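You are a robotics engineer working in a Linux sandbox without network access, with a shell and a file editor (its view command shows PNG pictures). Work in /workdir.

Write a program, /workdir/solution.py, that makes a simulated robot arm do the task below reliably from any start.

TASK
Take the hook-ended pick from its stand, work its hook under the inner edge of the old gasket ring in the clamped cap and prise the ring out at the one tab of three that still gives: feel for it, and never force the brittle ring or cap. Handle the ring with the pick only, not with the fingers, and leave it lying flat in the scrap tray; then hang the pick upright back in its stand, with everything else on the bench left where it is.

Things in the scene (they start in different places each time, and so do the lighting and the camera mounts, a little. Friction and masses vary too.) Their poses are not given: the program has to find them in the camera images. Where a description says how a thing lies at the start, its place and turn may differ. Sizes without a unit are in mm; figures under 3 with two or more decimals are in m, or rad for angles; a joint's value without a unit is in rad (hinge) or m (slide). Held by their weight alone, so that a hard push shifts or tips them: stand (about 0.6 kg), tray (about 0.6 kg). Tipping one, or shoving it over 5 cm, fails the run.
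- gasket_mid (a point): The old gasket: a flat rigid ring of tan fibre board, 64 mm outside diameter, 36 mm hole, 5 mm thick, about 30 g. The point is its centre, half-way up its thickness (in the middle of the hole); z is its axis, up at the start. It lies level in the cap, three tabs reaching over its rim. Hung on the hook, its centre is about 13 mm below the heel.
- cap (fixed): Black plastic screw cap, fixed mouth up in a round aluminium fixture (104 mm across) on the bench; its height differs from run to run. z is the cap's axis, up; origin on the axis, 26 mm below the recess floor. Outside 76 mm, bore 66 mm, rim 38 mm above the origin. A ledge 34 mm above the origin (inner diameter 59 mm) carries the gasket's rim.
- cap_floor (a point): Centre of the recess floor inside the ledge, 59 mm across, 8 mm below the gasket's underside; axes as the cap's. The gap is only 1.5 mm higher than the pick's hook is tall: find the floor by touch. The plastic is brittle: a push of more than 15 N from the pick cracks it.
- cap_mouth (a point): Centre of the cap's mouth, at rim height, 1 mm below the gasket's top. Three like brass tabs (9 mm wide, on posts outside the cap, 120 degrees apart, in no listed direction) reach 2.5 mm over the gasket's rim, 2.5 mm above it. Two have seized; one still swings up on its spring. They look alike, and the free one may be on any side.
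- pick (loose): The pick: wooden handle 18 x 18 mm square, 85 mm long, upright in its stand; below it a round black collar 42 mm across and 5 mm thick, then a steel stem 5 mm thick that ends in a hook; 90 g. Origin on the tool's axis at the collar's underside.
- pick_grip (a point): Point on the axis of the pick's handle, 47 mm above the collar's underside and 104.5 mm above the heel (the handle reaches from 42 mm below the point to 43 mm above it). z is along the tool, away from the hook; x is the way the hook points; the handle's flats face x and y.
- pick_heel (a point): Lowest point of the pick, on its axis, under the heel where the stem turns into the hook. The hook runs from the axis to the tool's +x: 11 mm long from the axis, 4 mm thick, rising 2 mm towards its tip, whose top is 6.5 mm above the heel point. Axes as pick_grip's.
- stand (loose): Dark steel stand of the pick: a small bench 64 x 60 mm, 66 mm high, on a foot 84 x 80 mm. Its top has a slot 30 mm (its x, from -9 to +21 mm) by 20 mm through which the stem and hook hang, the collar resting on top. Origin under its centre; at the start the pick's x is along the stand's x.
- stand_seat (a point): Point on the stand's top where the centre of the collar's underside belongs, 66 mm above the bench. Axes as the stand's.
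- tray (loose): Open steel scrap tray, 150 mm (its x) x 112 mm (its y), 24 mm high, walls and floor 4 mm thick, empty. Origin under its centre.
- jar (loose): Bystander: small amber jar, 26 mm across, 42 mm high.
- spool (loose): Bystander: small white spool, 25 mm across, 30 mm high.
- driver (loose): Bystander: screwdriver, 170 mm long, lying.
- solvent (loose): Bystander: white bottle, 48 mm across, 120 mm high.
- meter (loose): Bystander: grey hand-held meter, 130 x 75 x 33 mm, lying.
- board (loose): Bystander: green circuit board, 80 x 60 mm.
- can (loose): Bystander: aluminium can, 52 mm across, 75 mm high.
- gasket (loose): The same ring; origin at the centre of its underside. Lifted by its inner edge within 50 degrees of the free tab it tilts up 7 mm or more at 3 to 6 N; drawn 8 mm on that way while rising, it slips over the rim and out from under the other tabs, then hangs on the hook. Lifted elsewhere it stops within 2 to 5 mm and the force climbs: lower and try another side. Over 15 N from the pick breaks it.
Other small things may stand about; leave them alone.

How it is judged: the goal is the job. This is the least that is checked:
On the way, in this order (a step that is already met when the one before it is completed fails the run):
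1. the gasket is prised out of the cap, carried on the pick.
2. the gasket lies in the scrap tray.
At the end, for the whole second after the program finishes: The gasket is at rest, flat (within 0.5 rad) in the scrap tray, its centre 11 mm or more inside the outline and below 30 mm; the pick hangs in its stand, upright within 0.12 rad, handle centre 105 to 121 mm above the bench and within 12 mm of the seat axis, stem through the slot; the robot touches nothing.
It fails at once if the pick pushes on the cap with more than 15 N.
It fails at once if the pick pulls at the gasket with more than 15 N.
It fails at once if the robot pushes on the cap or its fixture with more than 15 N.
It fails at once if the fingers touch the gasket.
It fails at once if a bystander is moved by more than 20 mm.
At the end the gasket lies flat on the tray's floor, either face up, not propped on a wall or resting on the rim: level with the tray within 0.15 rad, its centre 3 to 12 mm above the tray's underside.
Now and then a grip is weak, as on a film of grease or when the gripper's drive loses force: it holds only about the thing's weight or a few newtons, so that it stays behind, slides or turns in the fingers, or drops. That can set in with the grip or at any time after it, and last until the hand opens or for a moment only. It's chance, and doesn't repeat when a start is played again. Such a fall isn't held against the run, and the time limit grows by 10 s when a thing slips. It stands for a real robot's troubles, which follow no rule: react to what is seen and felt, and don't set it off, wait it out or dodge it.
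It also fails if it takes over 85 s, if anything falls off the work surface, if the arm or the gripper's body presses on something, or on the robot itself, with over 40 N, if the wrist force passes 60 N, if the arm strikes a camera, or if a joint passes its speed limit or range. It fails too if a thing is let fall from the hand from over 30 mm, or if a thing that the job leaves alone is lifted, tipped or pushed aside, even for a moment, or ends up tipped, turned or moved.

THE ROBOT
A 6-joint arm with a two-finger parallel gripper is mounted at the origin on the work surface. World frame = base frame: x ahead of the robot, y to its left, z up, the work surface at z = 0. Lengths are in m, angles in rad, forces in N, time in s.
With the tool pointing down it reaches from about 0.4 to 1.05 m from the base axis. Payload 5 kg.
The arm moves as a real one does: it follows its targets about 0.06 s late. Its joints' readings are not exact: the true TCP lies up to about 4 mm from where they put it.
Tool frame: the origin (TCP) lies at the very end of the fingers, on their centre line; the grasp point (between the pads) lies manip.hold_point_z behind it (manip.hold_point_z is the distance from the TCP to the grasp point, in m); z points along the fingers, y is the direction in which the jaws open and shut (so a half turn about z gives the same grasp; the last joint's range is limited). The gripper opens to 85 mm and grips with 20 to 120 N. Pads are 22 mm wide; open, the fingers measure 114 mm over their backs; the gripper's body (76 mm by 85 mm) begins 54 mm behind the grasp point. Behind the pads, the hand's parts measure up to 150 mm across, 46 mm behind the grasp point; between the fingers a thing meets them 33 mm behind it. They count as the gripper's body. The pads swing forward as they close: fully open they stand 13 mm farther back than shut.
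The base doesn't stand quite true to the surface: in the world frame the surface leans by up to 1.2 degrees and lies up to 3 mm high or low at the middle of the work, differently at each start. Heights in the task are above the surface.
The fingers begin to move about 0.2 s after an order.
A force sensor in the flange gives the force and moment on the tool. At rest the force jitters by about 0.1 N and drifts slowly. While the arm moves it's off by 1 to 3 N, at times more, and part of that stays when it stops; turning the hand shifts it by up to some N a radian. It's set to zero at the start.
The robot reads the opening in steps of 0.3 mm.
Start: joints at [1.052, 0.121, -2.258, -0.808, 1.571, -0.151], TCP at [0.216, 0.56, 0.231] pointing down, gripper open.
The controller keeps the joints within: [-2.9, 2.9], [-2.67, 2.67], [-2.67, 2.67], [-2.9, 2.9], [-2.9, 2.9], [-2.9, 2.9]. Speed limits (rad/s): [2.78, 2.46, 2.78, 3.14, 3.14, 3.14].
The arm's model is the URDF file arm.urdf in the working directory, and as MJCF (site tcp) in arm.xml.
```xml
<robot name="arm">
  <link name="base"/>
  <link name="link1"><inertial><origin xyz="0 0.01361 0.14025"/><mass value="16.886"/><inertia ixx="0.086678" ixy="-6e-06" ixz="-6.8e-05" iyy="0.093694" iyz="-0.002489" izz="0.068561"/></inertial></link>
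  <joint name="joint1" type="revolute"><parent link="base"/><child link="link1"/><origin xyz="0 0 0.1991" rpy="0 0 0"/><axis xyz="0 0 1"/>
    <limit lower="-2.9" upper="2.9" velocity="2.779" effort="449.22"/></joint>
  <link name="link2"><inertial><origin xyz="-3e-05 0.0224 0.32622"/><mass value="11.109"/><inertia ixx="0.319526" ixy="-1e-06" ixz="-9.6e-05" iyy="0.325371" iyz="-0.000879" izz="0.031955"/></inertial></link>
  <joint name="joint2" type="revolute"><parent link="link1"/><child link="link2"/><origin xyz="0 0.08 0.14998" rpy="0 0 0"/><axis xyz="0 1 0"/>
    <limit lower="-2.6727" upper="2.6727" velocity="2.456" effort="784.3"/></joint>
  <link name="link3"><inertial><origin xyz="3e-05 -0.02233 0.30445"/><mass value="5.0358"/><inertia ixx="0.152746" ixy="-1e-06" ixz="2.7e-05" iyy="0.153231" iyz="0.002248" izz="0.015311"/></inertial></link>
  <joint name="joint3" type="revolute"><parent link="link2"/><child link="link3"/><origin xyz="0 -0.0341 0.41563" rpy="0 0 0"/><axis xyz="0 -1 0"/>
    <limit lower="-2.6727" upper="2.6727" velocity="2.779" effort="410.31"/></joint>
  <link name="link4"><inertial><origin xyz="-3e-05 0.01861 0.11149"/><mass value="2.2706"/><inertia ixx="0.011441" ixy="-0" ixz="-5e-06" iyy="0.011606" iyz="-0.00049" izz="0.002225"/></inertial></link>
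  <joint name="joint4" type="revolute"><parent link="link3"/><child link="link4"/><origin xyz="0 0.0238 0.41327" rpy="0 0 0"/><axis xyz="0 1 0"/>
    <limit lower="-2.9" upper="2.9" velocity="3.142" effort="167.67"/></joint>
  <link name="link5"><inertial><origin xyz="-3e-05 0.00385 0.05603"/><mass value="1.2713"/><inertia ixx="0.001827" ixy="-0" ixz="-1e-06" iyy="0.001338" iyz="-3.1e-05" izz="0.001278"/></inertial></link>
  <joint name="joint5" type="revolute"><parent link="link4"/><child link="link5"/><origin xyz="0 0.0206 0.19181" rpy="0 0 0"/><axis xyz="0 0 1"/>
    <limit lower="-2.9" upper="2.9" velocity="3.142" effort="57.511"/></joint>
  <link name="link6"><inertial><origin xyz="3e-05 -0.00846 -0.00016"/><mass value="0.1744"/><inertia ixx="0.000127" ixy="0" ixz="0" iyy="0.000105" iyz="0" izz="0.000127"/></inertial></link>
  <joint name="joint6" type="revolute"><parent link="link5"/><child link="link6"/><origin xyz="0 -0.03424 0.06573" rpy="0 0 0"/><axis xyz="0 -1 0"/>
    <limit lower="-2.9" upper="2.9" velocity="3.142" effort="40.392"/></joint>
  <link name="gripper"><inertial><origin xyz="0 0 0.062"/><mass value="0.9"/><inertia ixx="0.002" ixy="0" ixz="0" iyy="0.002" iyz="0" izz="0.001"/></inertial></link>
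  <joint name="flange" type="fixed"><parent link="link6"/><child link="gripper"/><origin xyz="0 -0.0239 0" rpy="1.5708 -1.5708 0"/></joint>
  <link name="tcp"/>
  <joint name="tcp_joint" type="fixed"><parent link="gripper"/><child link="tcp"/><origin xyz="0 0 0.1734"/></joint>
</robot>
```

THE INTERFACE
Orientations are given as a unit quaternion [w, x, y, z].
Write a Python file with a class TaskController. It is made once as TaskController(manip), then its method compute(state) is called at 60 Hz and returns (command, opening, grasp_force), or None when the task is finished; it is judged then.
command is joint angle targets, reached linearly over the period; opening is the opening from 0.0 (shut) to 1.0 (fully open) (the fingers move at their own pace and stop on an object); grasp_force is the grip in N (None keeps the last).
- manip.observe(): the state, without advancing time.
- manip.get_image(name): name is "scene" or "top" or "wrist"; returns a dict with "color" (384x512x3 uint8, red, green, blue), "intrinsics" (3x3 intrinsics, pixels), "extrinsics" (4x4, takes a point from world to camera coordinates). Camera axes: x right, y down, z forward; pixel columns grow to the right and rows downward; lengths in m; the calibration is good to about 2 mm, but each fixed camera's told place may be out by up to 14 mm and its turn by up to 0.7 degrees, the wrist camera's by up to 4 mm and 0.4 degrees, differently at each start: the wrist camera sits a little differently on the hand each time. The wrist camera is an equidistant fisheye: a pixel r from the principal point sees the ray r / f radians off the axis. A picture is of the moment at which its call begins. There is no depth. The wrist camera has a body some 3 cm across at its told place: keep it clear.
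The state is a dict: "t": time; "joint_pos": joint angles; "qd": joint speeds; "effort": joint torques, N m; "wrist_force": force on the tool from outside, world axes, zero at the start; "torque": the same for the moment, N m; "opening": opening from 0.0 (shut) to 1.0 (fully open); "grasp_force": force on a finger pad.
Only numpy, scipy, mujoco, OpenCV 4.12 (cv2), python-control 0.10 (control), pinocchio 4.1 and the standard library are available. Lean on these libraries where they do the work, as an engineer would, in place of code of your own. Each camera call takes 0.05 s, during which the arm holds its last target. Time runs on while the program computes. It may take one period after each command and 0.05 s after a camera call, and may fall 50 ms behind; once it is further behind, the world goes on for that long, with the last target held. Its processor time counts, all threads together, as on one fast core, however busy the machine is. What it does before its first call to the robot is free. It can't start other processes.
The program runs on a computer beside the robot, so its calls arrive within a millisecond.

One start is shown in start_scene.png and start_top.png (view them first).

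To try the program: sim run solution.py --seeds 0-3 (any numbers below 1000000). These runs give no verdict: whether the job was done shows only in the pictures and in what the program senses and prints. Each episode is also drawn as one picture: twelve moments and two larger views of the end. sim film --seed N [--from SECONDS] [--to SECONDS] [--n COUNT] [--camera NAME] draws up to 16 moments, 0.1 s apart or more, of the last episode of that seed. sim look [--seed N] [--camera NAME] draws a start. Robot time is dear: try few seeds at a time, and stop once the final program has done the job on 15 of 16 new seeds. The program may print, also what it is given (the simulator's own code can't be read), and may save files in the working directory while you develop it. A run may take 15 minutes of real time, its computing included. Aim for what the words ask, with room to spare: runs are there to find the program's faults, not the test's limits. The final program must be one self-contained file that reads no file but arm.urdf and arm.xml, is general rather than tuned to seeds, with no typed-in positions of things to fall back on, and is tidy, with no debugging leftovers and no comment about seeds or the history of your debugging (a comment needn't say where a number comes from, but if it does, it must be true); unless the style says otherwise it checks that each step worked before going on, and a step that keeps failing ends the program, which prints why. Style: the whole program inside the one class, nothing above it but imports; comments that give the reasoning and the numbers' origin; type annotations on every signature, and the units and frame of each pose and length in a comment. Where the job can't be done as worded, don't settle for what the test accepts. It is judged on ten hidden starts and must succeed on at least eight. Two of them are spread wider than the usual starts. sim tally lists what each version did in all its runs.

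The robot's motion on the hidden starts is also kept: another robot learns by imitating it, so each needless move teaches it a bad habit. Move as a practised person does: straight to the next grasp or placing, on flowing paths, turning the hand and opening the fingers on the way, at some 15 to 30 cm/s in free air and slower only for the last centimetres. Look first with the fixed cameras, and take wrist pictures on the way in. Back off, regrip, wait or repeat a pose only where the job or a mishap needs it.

View /workdir/start_scene.png

View /workdir/start_top.png

```bash
cd /workdir; ls -la; cat arm.xml; sim --help; sim run --help; sim look --help; sim film --help; nproc; python -V
```

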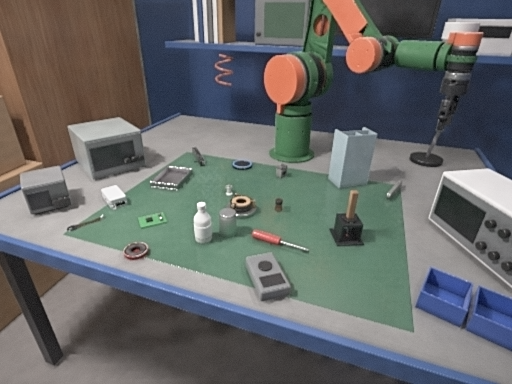

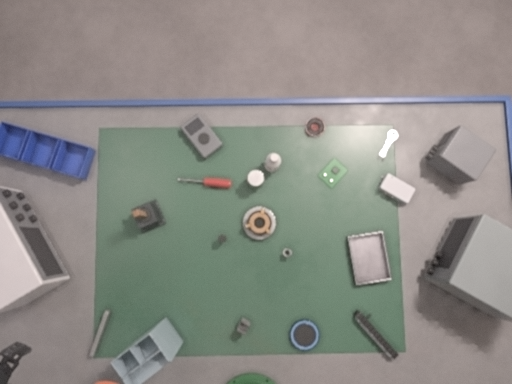

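```text
total 528
drwxr-xr-x  3 agent agent   4096 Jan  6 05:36 .
drwxr-xr-x 23 root  root    4096 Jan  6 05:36 ..
-rw-r--r--  1 agent agent   3063 Jan  1  1970 arm.urdf
-rw-r--r--  1 agent agent   2095 Jan  1  1970 arm.xml
drwxr-xr-x  2 agent agent   4096 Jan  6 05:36 pics
-rw-r--r--  1 agent agent 289891 Jan  1  1970 start_scene.png
-rw-r--r--  1 agent agent 227702 Jan  1  1970 start_top.png
<mujoco model="arm">
  <compiler angle="radian" eulerseq="XYZ"/>
  <worldbody>
    <body name="link1" pos="0 0 0.1991" euler="0 0 0">
      <joint name="joint1" axis="0 0 1" range="-2.9 2.9" armature="20.9"/>
      <inertial pos="0 0.01361 0.14025" mass="16.886" fullinertia="0.086678 0.093694 0.068561 -6e-06 -6.8e-05 -0.002489"/>
      <body name="link2" pos="0 0.08 0.14998" euler="0 0 0">
        <joint name="joint2" axis="0 1 0" range="-2.6727 2.6727" armature="64"/>
        <inertial pos="-3e-05 0.0224 0.32622" mass="11.109" fullinertia="0.319526 0.325371 0.031955 -1e-06 -9.6e-05 -0.000879"/>
        <body name="link3" pos="0 -0.0341 0.41563" euler="0 0 0">
          <joint name="joint3" axis="0 -1 0" range="-2.6727 2.6727" armature="19.4"/>
          <inertial pos="3e-05 -0.02233 0.30445" mass="5.0358" fullinertia="0.152746 0.153231 0.015311 -1e-06 2.7e-05 0.002248"/>
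          <body name="link4" pos="0 0.0238 0.41327" euler="0 0 0">
            <joint name="joint4" axis="0 1 0" range="-2.9 2.9" armature="2.44"/>
            <inertial pos="-3e-05 0.01861 0.11149" mass="2.2706" fullinertia="0.011441 0.011606 0.002225 -0 -5e-06 -0.00049"/>
            <body name="link5" pos="0 0.0206 0.19181" euler="0 0 0">
              <joint name="joint5" axis="0 0 1" range="-2.9 2.9" armature="0.493"/>
              <inertial pos="-3e-05 0.00385 0.05603" mass="1.2713" fullinertia="0.001827 0.001338 0.001278 -0 -1e-06 -3.1e-05"/>
              <body name="link6" pos="0 -0.03424 0.06573" euler="0 0 0">
                <joint name="joint6" axis="0 -1 0" range="-2.9 2.9" armature="0.334"/>
                <inertial pos="3e-05 -0.00846 -0.00016" mass="0.1744" fullinertia="0.000127 0.000105 0.000127 0 0 0"/>
                <body name="gripper" pos="0 -0.0239 0" euler="1.5708 -1.5708 0">
                  <inertial pos="0 0 0.062" mass="0.9" diaginertia="0.002 0.002 0.001"/>
                  <site name="tcp" pos="0 0 0.1734"/>
                </body>
              </body>
            </body>
          </body>
        </body>
      </body>
    </body>
  </worldbody>
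</mujoco>usage: sim [-h] {run,look,film,tally} ...

positional arguments:
  {run,look,film,tally}

options:
  -h, --help            show this help message and exit
usage: sim run [-h] [--seeds SEEDS] [--film] program

positional arguments:
  program

options:
  -h, --help     show this help message and exit
  --seeds SEEDS
  --film
usage: sim look [-h] [--seed SEED] [--camera CAMERA]

options:
  -h, --help       show this help message and exit
  --seed SEED
  --camera CAMERA
usage: sim film [-h] [--seed SEED] [--from START] [--to STOP] [--n N]
                [--camera CAMERA]

options:
  -h, --help       show this help message and exit
  --seed SEED
  --from START
  --to STOP
  --n N
  --camera CAMERA
4
Python 3.13.15
```

```bash
cd /workdir; mkdir -p dev; cat > dev/cap0.py <<'E'
import numpy as np, cv2, pickle, os, time
class TaskController:
    def __init__(s, manip):
        s.m=manip
        print([a for a in dir(manip) if not a.startswith('_')], manip.hold_point_z, os.getcwd())
        st=manip.observe(); print(st)
        d={n:manip.get_image(n) for n in ('scene','top','wrist')}
        d['state']=st
        for n in ('scene','top','wrist'):
            print(n, d[n].keys()); print(np.round(d[n]['intrinsics'],2)); print(np.round(np.linalg.inv(d[n]['extrinsics']),4))
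        pickle.dump(d,open('/workdir/dev/start_%d.pkl'%(time.time()*1000),'wb'))
    def compute(s,state): return None
E
sim run dev/cap0.py --seeds 0-1; ls dev pics; sim look --seed 2; ls pics
```

```text
seed 0: ran (1.45 s)
  peaks (forces smoothed over 0.04 s; joint_speed as a share of its limit): {'wrist_N': 0.05, 'joint_speed': 0.0}
  printed:
    ['PlanningError', 'get_image', 'hold_point_z', 'observe'] 0.0187 /workdir
    {'t': 0.0, 'joint_pos': array([ 1.05189931,  0.12127351, -2.25810241, -0.80800417,  1.57080055,
           -0.15110346]), 'qd': array([ 1.17722465e-03, -6.56444560e-04, -2.18525912e-03, -7.11970888e-04,
           -1.80225540e-03, -4.84532444e-05]), 'effort': array([-5.18549653e-02, -5.29507761e+01,  3.94573454e+01, -8.36839753e+00,
           -1.21791775e-02,  1.12511438e-02]), 'wrist_force': array([0., 0., 0.]), 'torque': array([-5.82390398e-05, -8.19441896e-04,  4.95688925e-04]), 'grasp_force': 0.0, 'opening': 1.0007728337236534}
    scene dict_keys(['color', 'intrinsics', 'extrinsics'])
    [[320.61   0.   252.71]
     [  0.   320.61 190.88]
     [  0.     0.     1.  ]]
    [[-0.3561  0.4906 -0.7953  1.3861]
     [ 0.9341  0.209  -0.2893  0.2924]
     [ 0.0243 -0.846  -0.5327  0.6097]
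     [ 0.      0.      0.      1.    ]]
    top dict_keys(['color', 'intrinsics', 'extrinsics'])
    [[387.64   0.   249.6 ]
     [  0.   387.64 198.03]
     [  0.     0.     1.  ]]
    [[-0.013  -0.9955  0.0936  0.5289]
     [-0.9999  0.0139  0.0084 -0.0124]
     [-0.0097 -0.0935 -0.9956  1.2334]
     [ 0.      0.      0.      1.    ]]
    wrist dict_keys(['color', 'intrinsics', 'extrinsics'])
    [[297.32   0.   251.25]
     [  0.   297.32 189.56]
     [  0.     0.     1.  ]]
    [[ 9.330e-01 -3.414e-01 -1.140e-01  2.658e-01]
     [-3.599e-01 -8.857e-01 -2.933e-01  6.279e-01]
     [-9.000e-04  3.147e-01 -9.492e-01  3.728e-01]
     [ 0.000e+00  0.000e+00  0.000e+00  1.000e+00]]
seed 1: ran (1.45 s)
  peaks (forces smoothed over 0.04 s; joint_speed as a share of its limit): {'wrist_N': 0.04, 'joint_speed': 0.0}
  printed:
    ['PlanningError', 'get_image', 'hold_point_z', 'observe'] 0.0187 /workdir
    {'t': 0.0, 'joint_pos': array([ 1.05190816,  0.12126912, -2.25810881, -0.8080049 ,  1.57080181,
           -0.1510994 ]), 'qd': array([-0.00044416,  0.00052525, -0.00201692,  0.00057729,  0.00225894,
            0.00203893]), 'effort': array([-7.24037051e-01, -5.18032151e+01,  3.99777670e+01, -8.38259721e+00,
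            1.07384576e-02,  2.62431262e-02]), 'wrist_force': array([0., 0., 0.]), 'torque': array([0.0094978 , 0.0063315 , 0.00357887]), 'grasp_force': 0.0, 'opening': 1.0007728337236534}
    scene dict_keys(['color', 'intrinsics', 'extrinsics'])
    [[320.61   0.   252.71]
     [  0.   320.61 190.88]
     [  0.     0.     1.  ]]
    [[-0.3261  0.4676 -0.8215  1.4012]
     [ 0.9452  0.1753 -0.2755  0.2807]
     [ 0.0152 -0.8664 -0.4992  0.5448]
     [ 0.      0.      0.      1.    ]]
    top dict_keys(['color', 'intrinsics', 'extrinsics'])
    [[387.64   0.   249.6 ]
     [  0.   387.64 198.03]
     [  0.     0.     1.  ]]
    [[-0.0199 -0.9959  0.0877  0.5217]
     [-0.9998  0.0204  0.0048  0.0163]
     [-0.0066 -0.0876 -0.9961  1.2473]
     [ 0.      0.      0.      1.    ]]
    wrist dict_keys(['color', 'intrinsics', 'extrinsics'])
    [[297.32   0.   251.25]
     [  0.   297.32 189.56]
     [  0.     0.     1.  ]]
    [[ 9.330e-01 -3.414e-01 -1.141e-01  2.658e-01]
     [-3.599e-01 -8.857e-01 -2.934e-01  6.279e-01]
     [-9.000e-04  3.148e-01 -9.492e-01  3.728e-01]
     [ 0.000e+00  0.000e+00  0.000e+00  1.000e+00]]
2 run
dev:
cap0.py
start_1799213818738.pkl
start_1799213819532.pkl

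pics:
picture: /workdir/pics/look_1.png
look_1.png
```

```bash
cd /workdir; sed -i '/print/d' dev/cap0.py; sed -i "/for n in ('scene','top','wrist'):$/d" dev/cap0.py; cat dev/cap0.py; mv dev/start_*8738.pkl dev/s0.pkl; mv dev/start_*.pkl dev/s1.pkl; for i in 2 3 4 5 6 7 8 9 10 11; do sim run dev/cap0.py --seeds $i >/dev/null; mv dev/start_*.pkl dev/s$i.pkl; done
cat > dev/mont.py <<'E'
import pickle,cv2,numpy as np
D=[pickle.load(open(f'dev/s{i}.pkl','rb')) for i in range(12)]
for n in('top','scene','wrist'):
    im=np.vstack([np.hstack([D[r*3+c][n]['color'] for c in range(3)]) for r in range(4)])
    cv2.imwrite(f'dev/m_{n}.png',im[...,::-1])
E
python dev/mont.py
```

View /workdir/dev/m_top.png

View /workdir/dev/m_scene.png

View /workdir/pics/look_1.png

```text
import numpy as np, cv2, pickle, os, time
class TaskController:
    def __init__(s, manip):
        s.m=manip
        d={n:manip.get_image(n) for n in ('scene','top','wrist')}
        d['state']=st
        pickle.dump(d,open('/workdir/dev/start_%d.pkl'%(time.time()*1000),'wb'))
    def compute(s,state): return None
mv: cannot stat 'dev/start_*.pkl': No such file or directory
mv: cannot stat 'dev/start_*.pkl': No such file or directory
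mv: cannot stat 'dev/start_*.pkl': No such file or directory
mv: cannot stat 'dev/start_*.pkl': No such file or directory
mv: cannot stat 'dev/start_*.pkl': No such file or directory
mv: cannot stat 'dev/start_*.pkl': No such file or directory
mv: cannot stat 'dev/start_*.pkl': No such file or directory
mv: cannot stat 'dev/start_*.pkl': No such file or directory
mv: cannot stat 'dev/start_*.pkl': No such file or directory
mv: cannot stat 'dev/start_*.pkl': No such file or directory
Traceback (most recent call last):
  File "/workdir/dev/mont.py", line 2, in <module>
    D=[pickle.load(open(f'dev/s{i}.pkl','rb')) for i in range(12)]
                   ~~~~^^^^^^^^^^^^^^^^^^^^^^
FileNotFoundError: [Errno 2] No such file or directory: 'dev/s2.pkl'
```

```text
The path /workdir/dev/m_top.png does not exist. Please provide a valid path.
```

```text
The path /workdir/dev/m_scene.png does not exist. Please provide a valid path.
```

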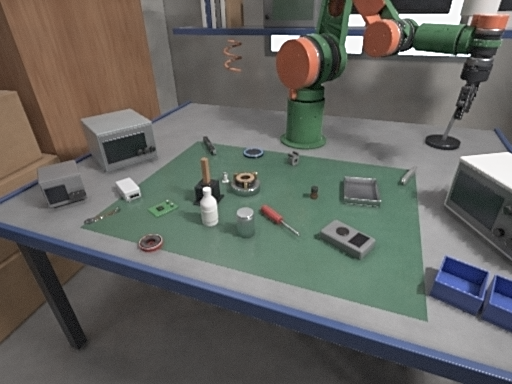

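```bash
cd /workdir; sed -i "s/=st$/=manip.observe()/" dev/cap0.py; sim run dev/cap0.py --seeds 2-11 | tail -4; i=2; for f in $(ls dev/start_*.pkl); do mv $f dev/s$i.pkl; i=$((i+1)); done; python dev/mont.py; ls dev
```

View /workdir/dev/m_top.png

View /workdir/dev/m_scene.png

```text
  peaks (forces smoothed over 0.04 s; joint_speed as a share of its limit): {'wrist_N': 0.03, 'joint_speed': 0.0}
seed 11: ran (1.45 s)
  peaks (forces smoothed over 0.04 s; joint_speed as a share of its limit): {'wrist_N': 0.03, 'joint_speed': 0.0}
10 run
cap0.py
m_scene.png
m_top.png
m_wrist.png
mont.py
s0.pkl
s1.pkl
s10.pkl
s11.pkl
s2.pkl
s3.pkl
s4.pkl
s5.pkl
s6.pkl
s7.pkl
s8.pkl
s9.pkl
```

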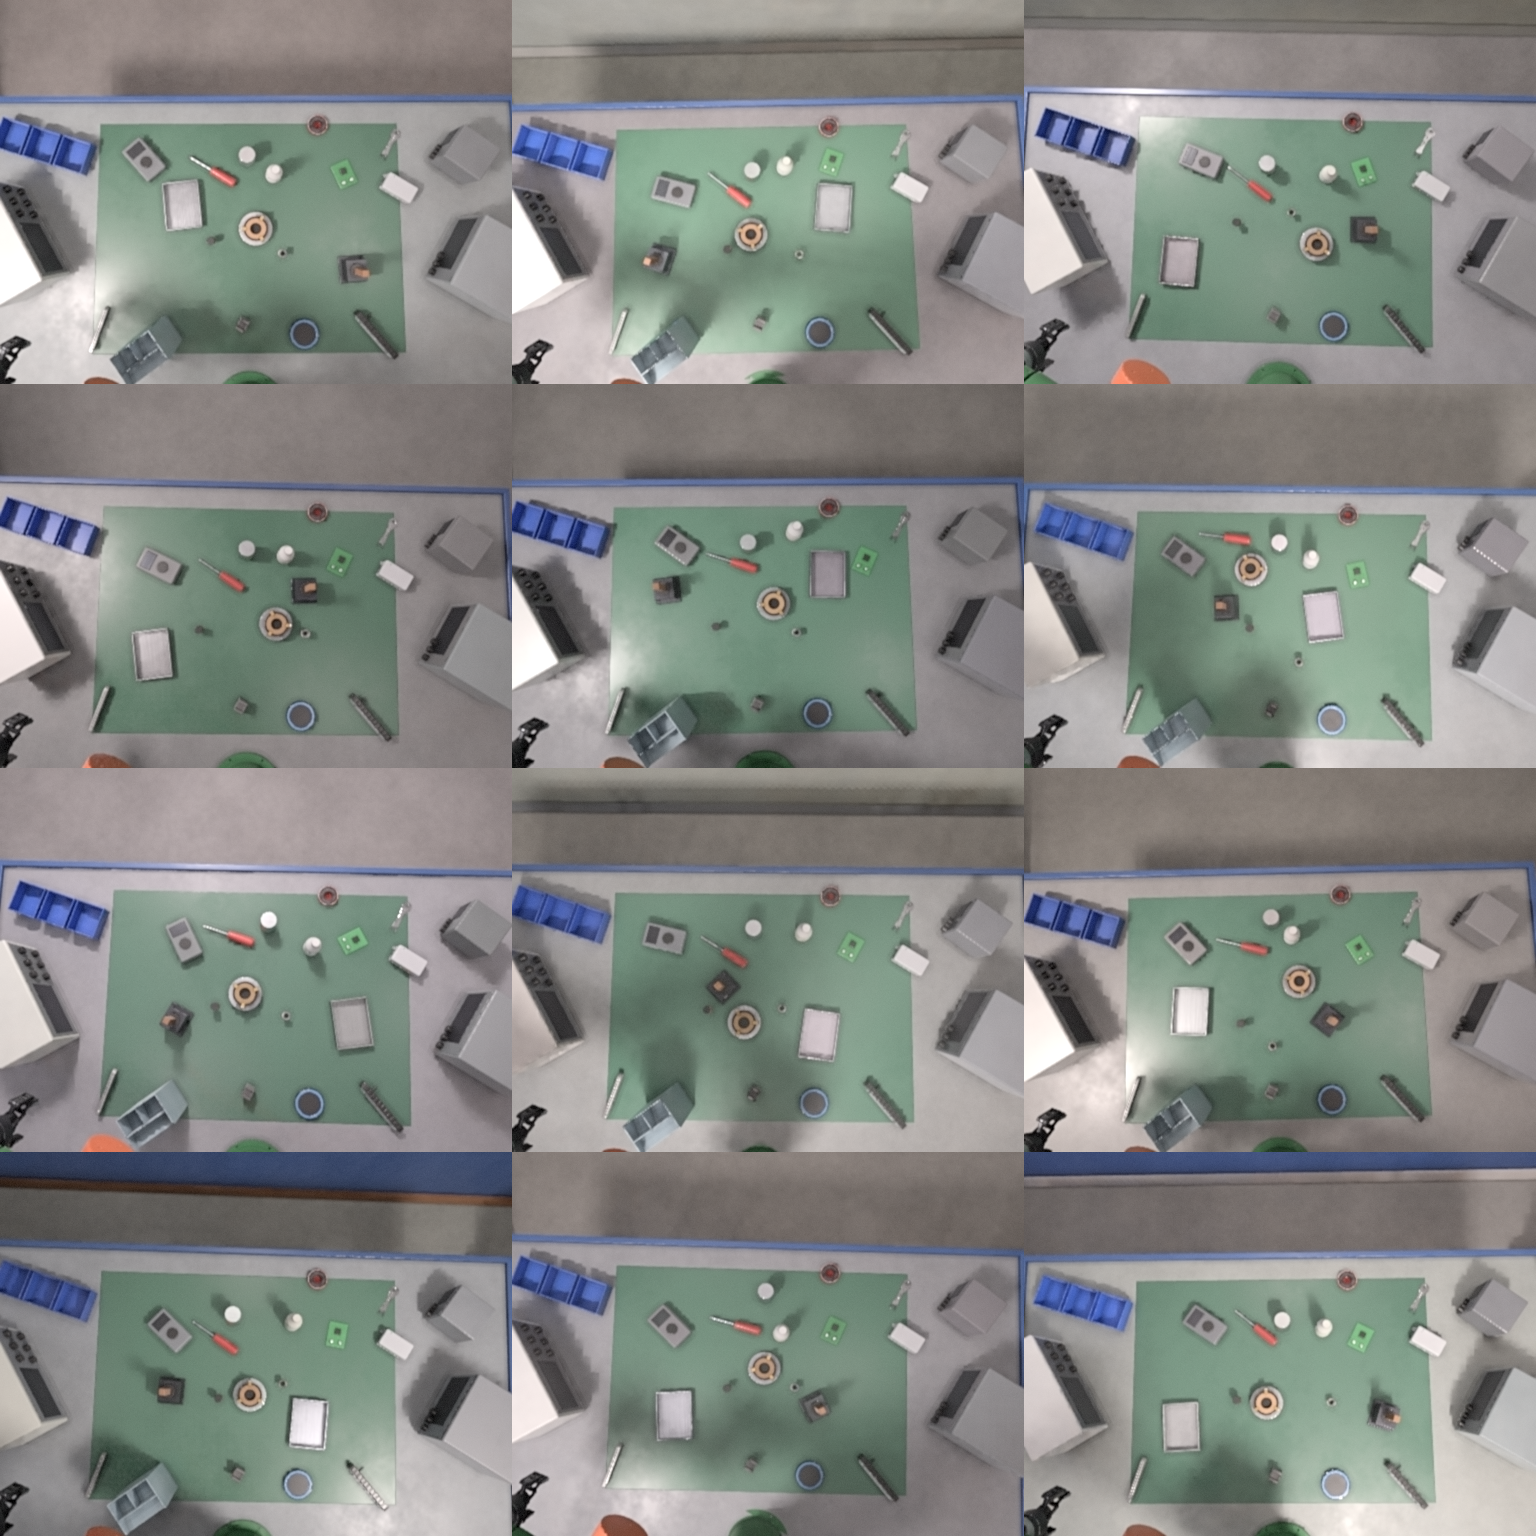

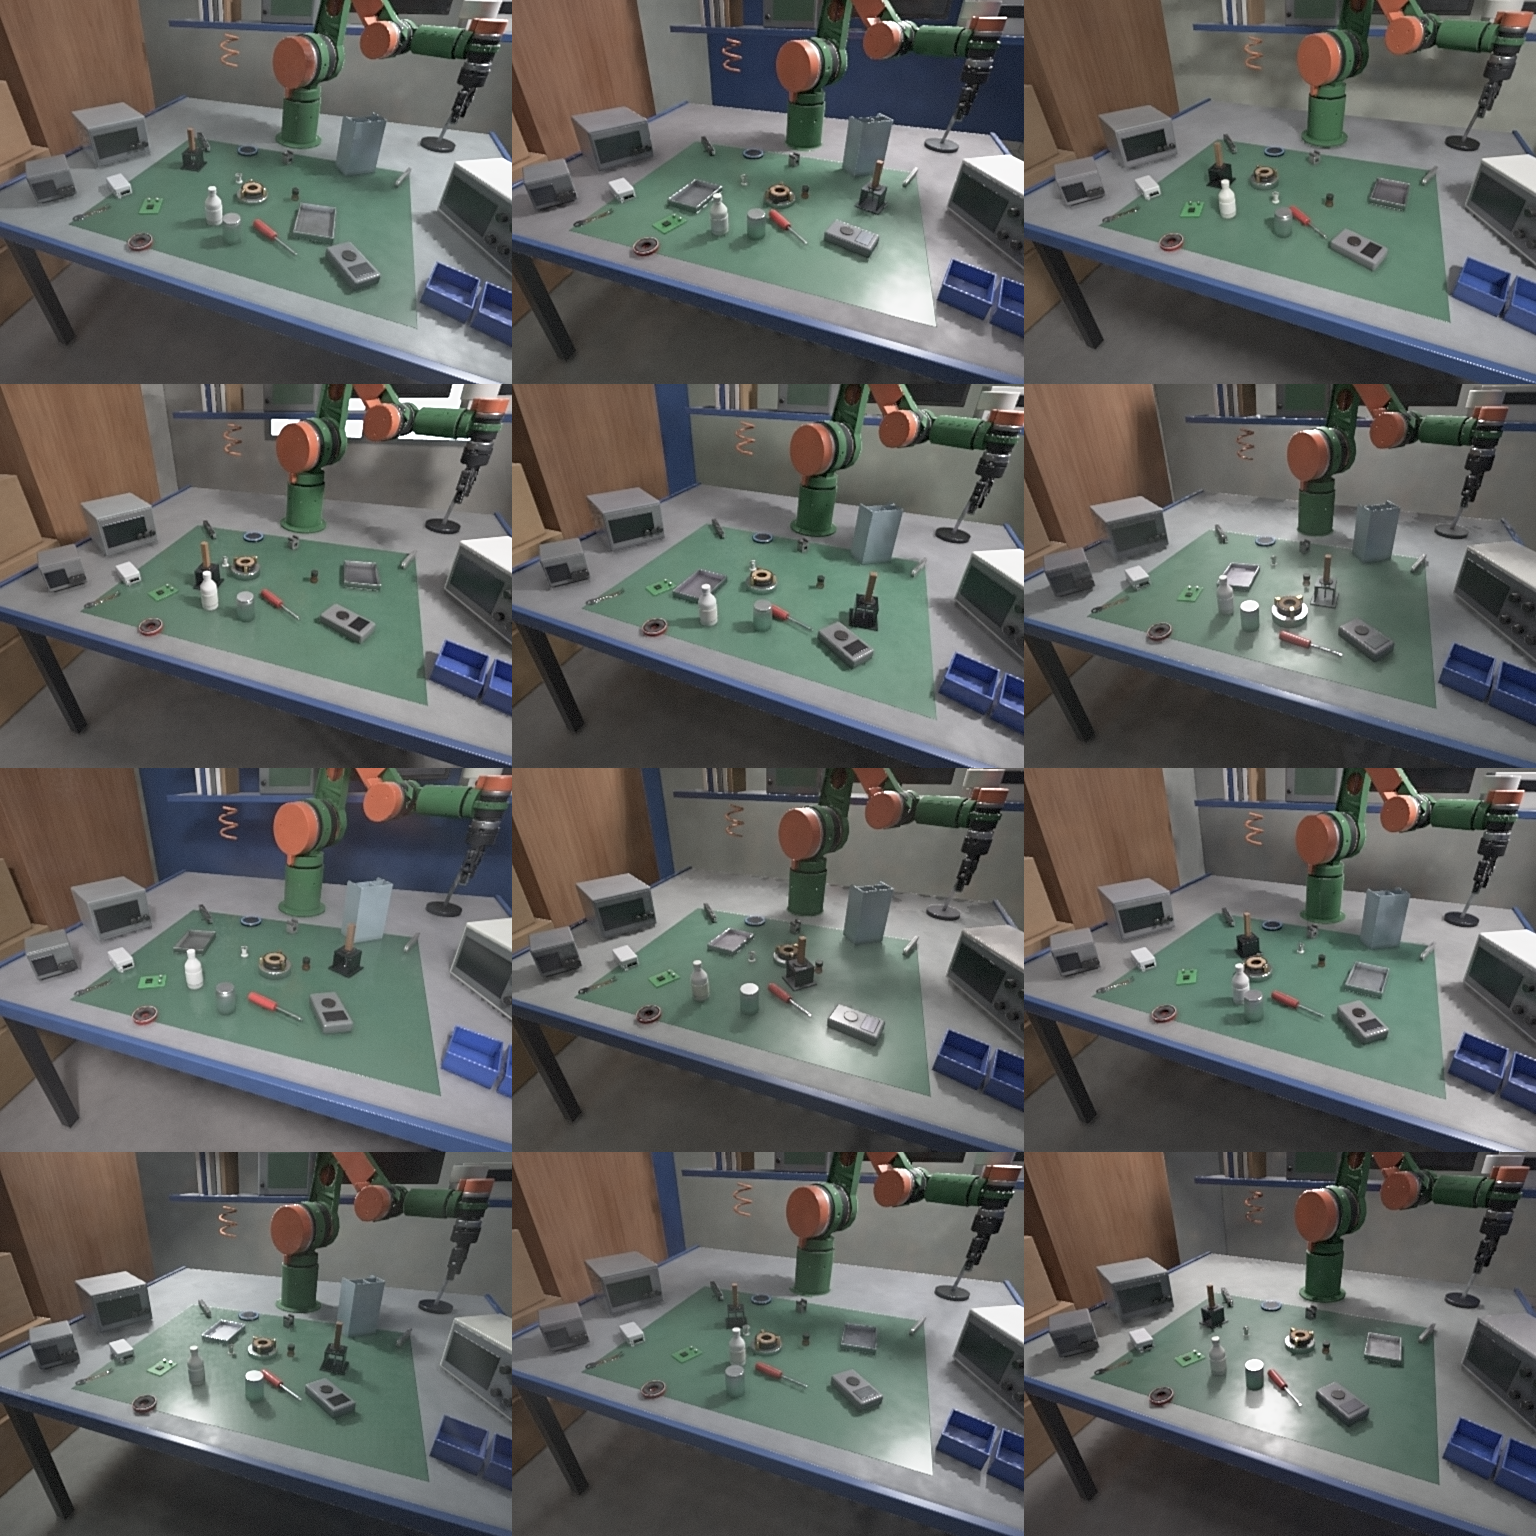

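```bash
cd /workdir; cat > dev/z.py <<'E'
import pickle,cv2,numpy as np
D=[pickle.load(open(f'dev/s{i}.pkl','rb')) for i in range(12)]
st=[(356,269),(146,260),(340,231),(305,206),(154,205),(202,223),(177,252),(209,219),(304,251),(170,239),(304,255),(361,262)]
cp=[(255,229),(239,235),(292,244),(276,240),(261,219),(226,185),(245,225),(232,254),(274,213),(249,243),(253,216),(242,250)]
sc=[(193,152),(360,190),(195,168),(206,184),(353,220),(301,198),(346,185),(287,198),(223,168),(337,200),(224,156),(189,158)]
def crop(im,c,r,k): return cv2.resize(im[c[1]-r:c[1]+r,c[0]-r:c[0]+r],None,fx=k,fy=k,interpolation=cv2.INTER_CUBIC)
rows=[]
for r in range(2):
  rows.append(np.hstack([crop(D[i]['top']['color'],st[i],26,5) for i in range(r*6,r*6+6)]))
  rows.append(np.hstack([crop(D[i]['scene']['color'],sc[i],32,5)[30:290,30:290] if 0 else cv2.resize(crop(D[i]['scene']['color'],sc[i],34,5),(260,260)) for i in range(r*6,r*6+6)]))
  rows.append(np.hstack([crop(D[i]['top']['color'],cp[i],26,5) for i in range(r*6,r*6+6)]))
cv2.imwrite('dev/z.png',np.vstack(rows)[...,::-1])
E
python dev/z.py; python - <<'E'
import pickle,cv2
d=pickle.load(open('/workdir/dev/s0.pkl','rb'));cv2.imwrite('/workdir/dev/w.png',cv2.resize(d['wrist']['color'][...,::-1],None,fx=2,fy=2))
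E
```

View /workdir/dev/z.png

View /workdir/dev/w.png

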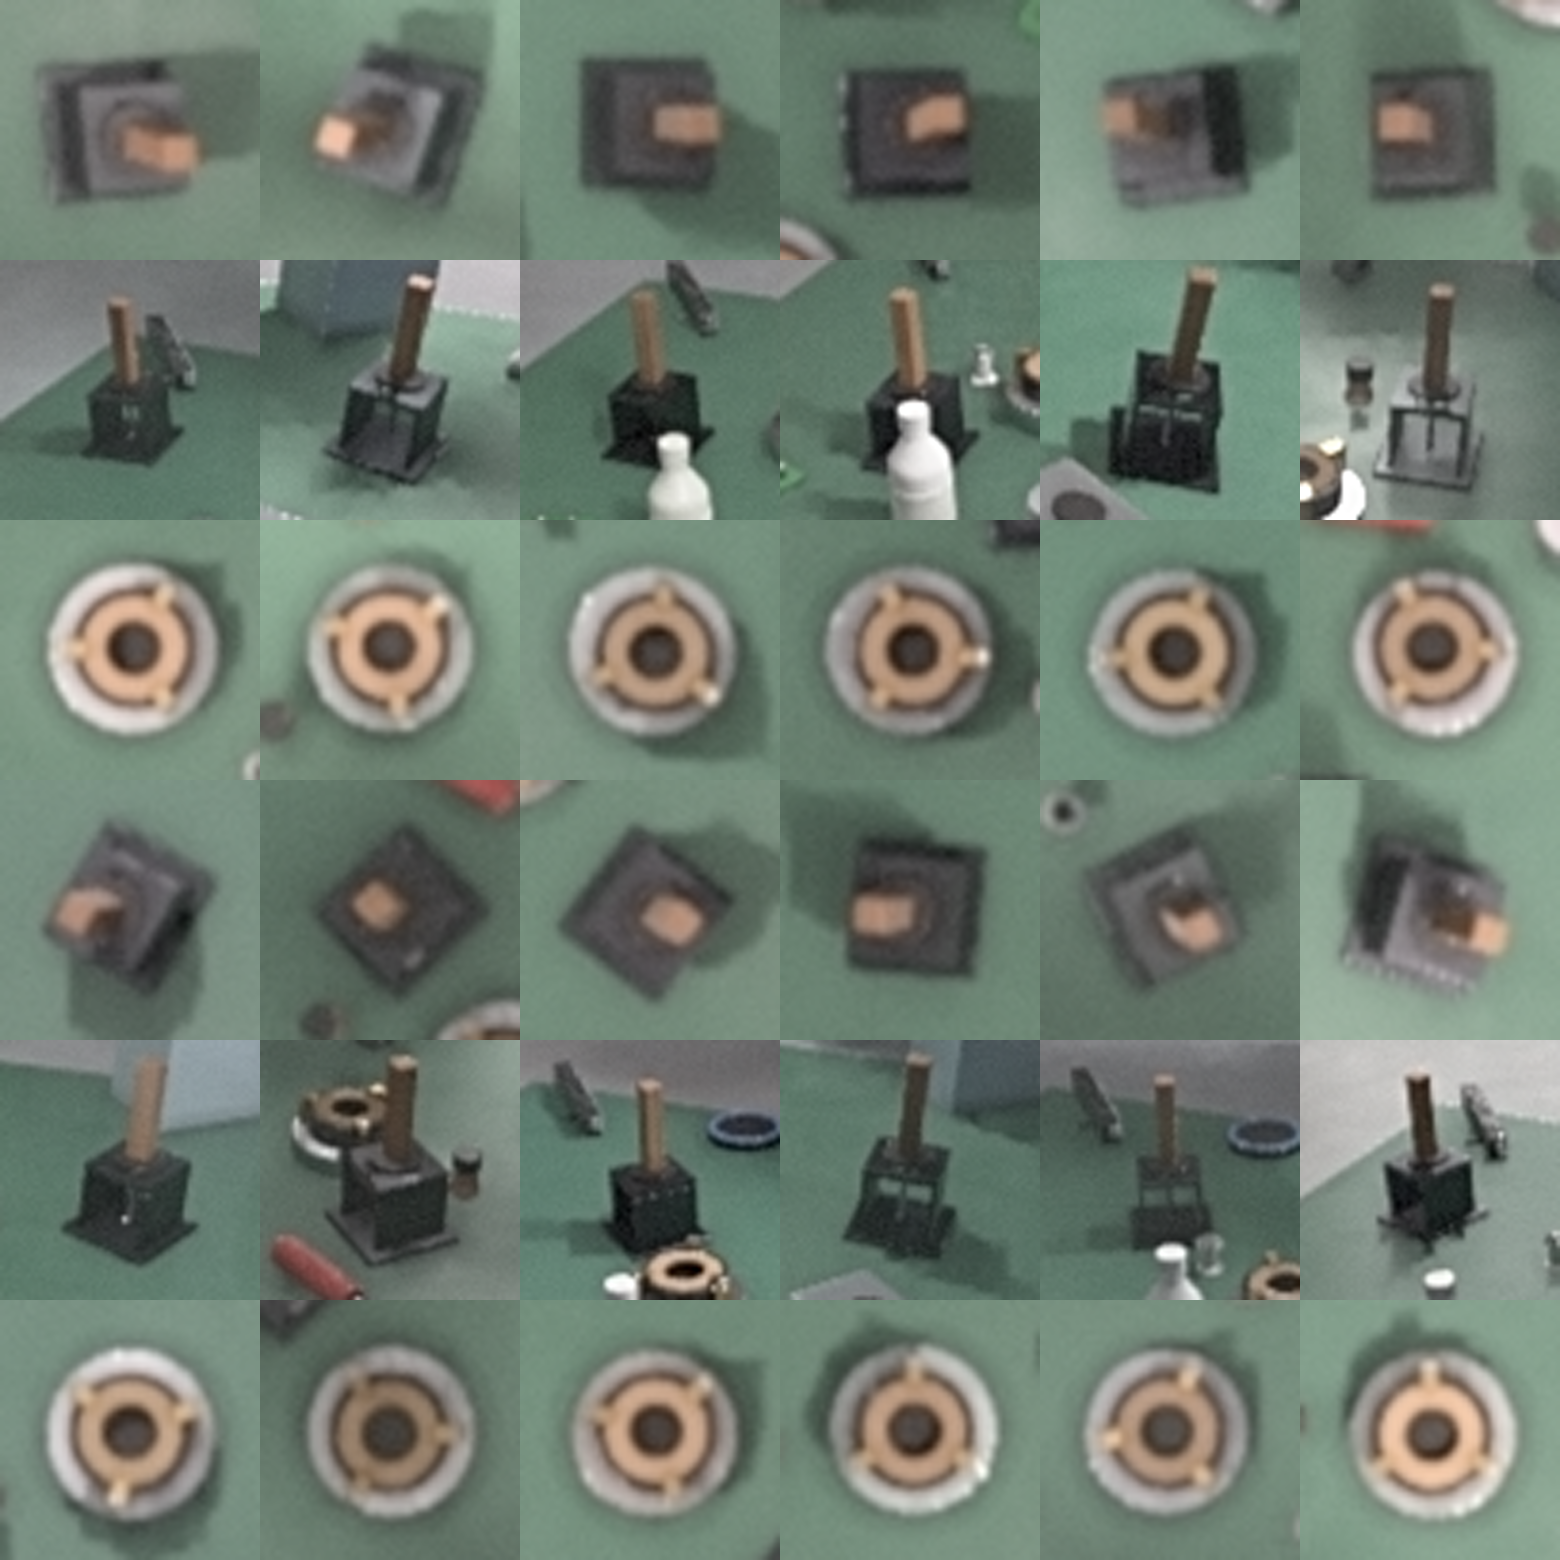

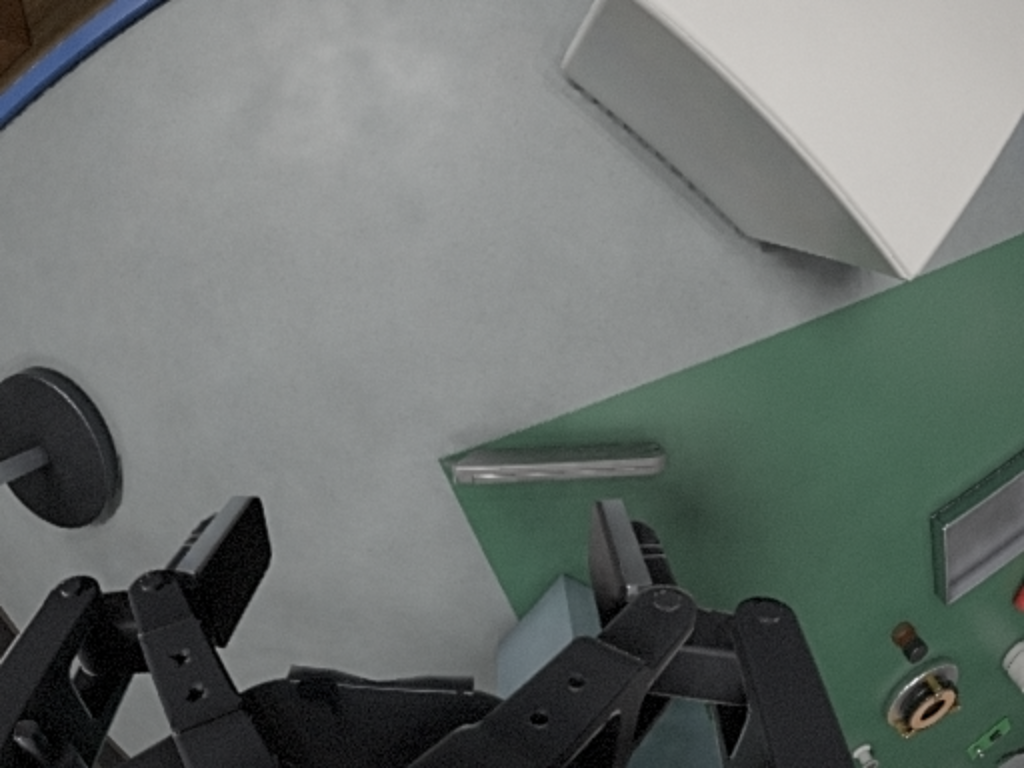

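```bash
cd /workdir; cat > dev/k.py <<'E'
import mujoco,numpy as np,pickle
np.set_printoptions(precision=4,suppress=True)
m=mujoco.MjModel.from_xml_path('arm.xml');d=mujoco.MjData(m)
for i in range(3):
    D=pickle.load(open(f'dev/s{i}.pkl','rb'))
    d.qpos[:]=D['state']['joint_pos'];mujoco.mj_kinematics(m,d)
    T=np.eye(4);T[:3,:3]=d.site_xmat[0].reshape(3,3);T[:3,3]=d.site_xpos[0]
    if i==0:print(T)
    print(np.linalg.inv(T)@np.linalg.inv(D['wrist']['extrinsics']))
import cv2
ims=[pickle.load(open(f'dev/s{i}.pkl','rb'))['wrist']['color'][220:384,60:380] for i in range(12)]
cv2.imwrite('dev/z.png',cv2.resize(np.vstack([np.hstack(ims[r*3:r*3+3]) for r in range(4)])[...,::-1],None,fx=1.6,fy=1.6))
E
python dev/k.py
```

View /workdir/dev/z.png

```text
[[ 0.3596  0.9331 -0.0003  0.2157]
 [ 0.9331 -0.3596 -0.0005  0.5598]
 [-0.0006 -0.0001 -1.      0.231 ]
 [ 0.      0.      0.      1.    ]]
[[-0.0004 -0.9494 -0.3142  0.0815]
 [ 1.     -0.0001 -0.0009  0.0222]
 [ 0.0008 -0.3142  0.9494 -0.1418]
 [ 0.      0.      0.      1.    ]]
[[-0.0004 -0.9494 -0.3142  0.0815]
 [ 1.     -0.0001 -0.0009  0.0222]
 [ 0.0008 -0.3142  0.9494 -0.1418]
 [ 0.      0.      0.      1.    ]]
[[-0.0004 -0.9493 -0.3143  0.0815]
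 [ 1.     -0.0001 -0.0009  0.0222]
 [ 0.0008 -0.3143  0.9493 -0.1418]
 [ 0.      0.      0.      1.    ]]
```

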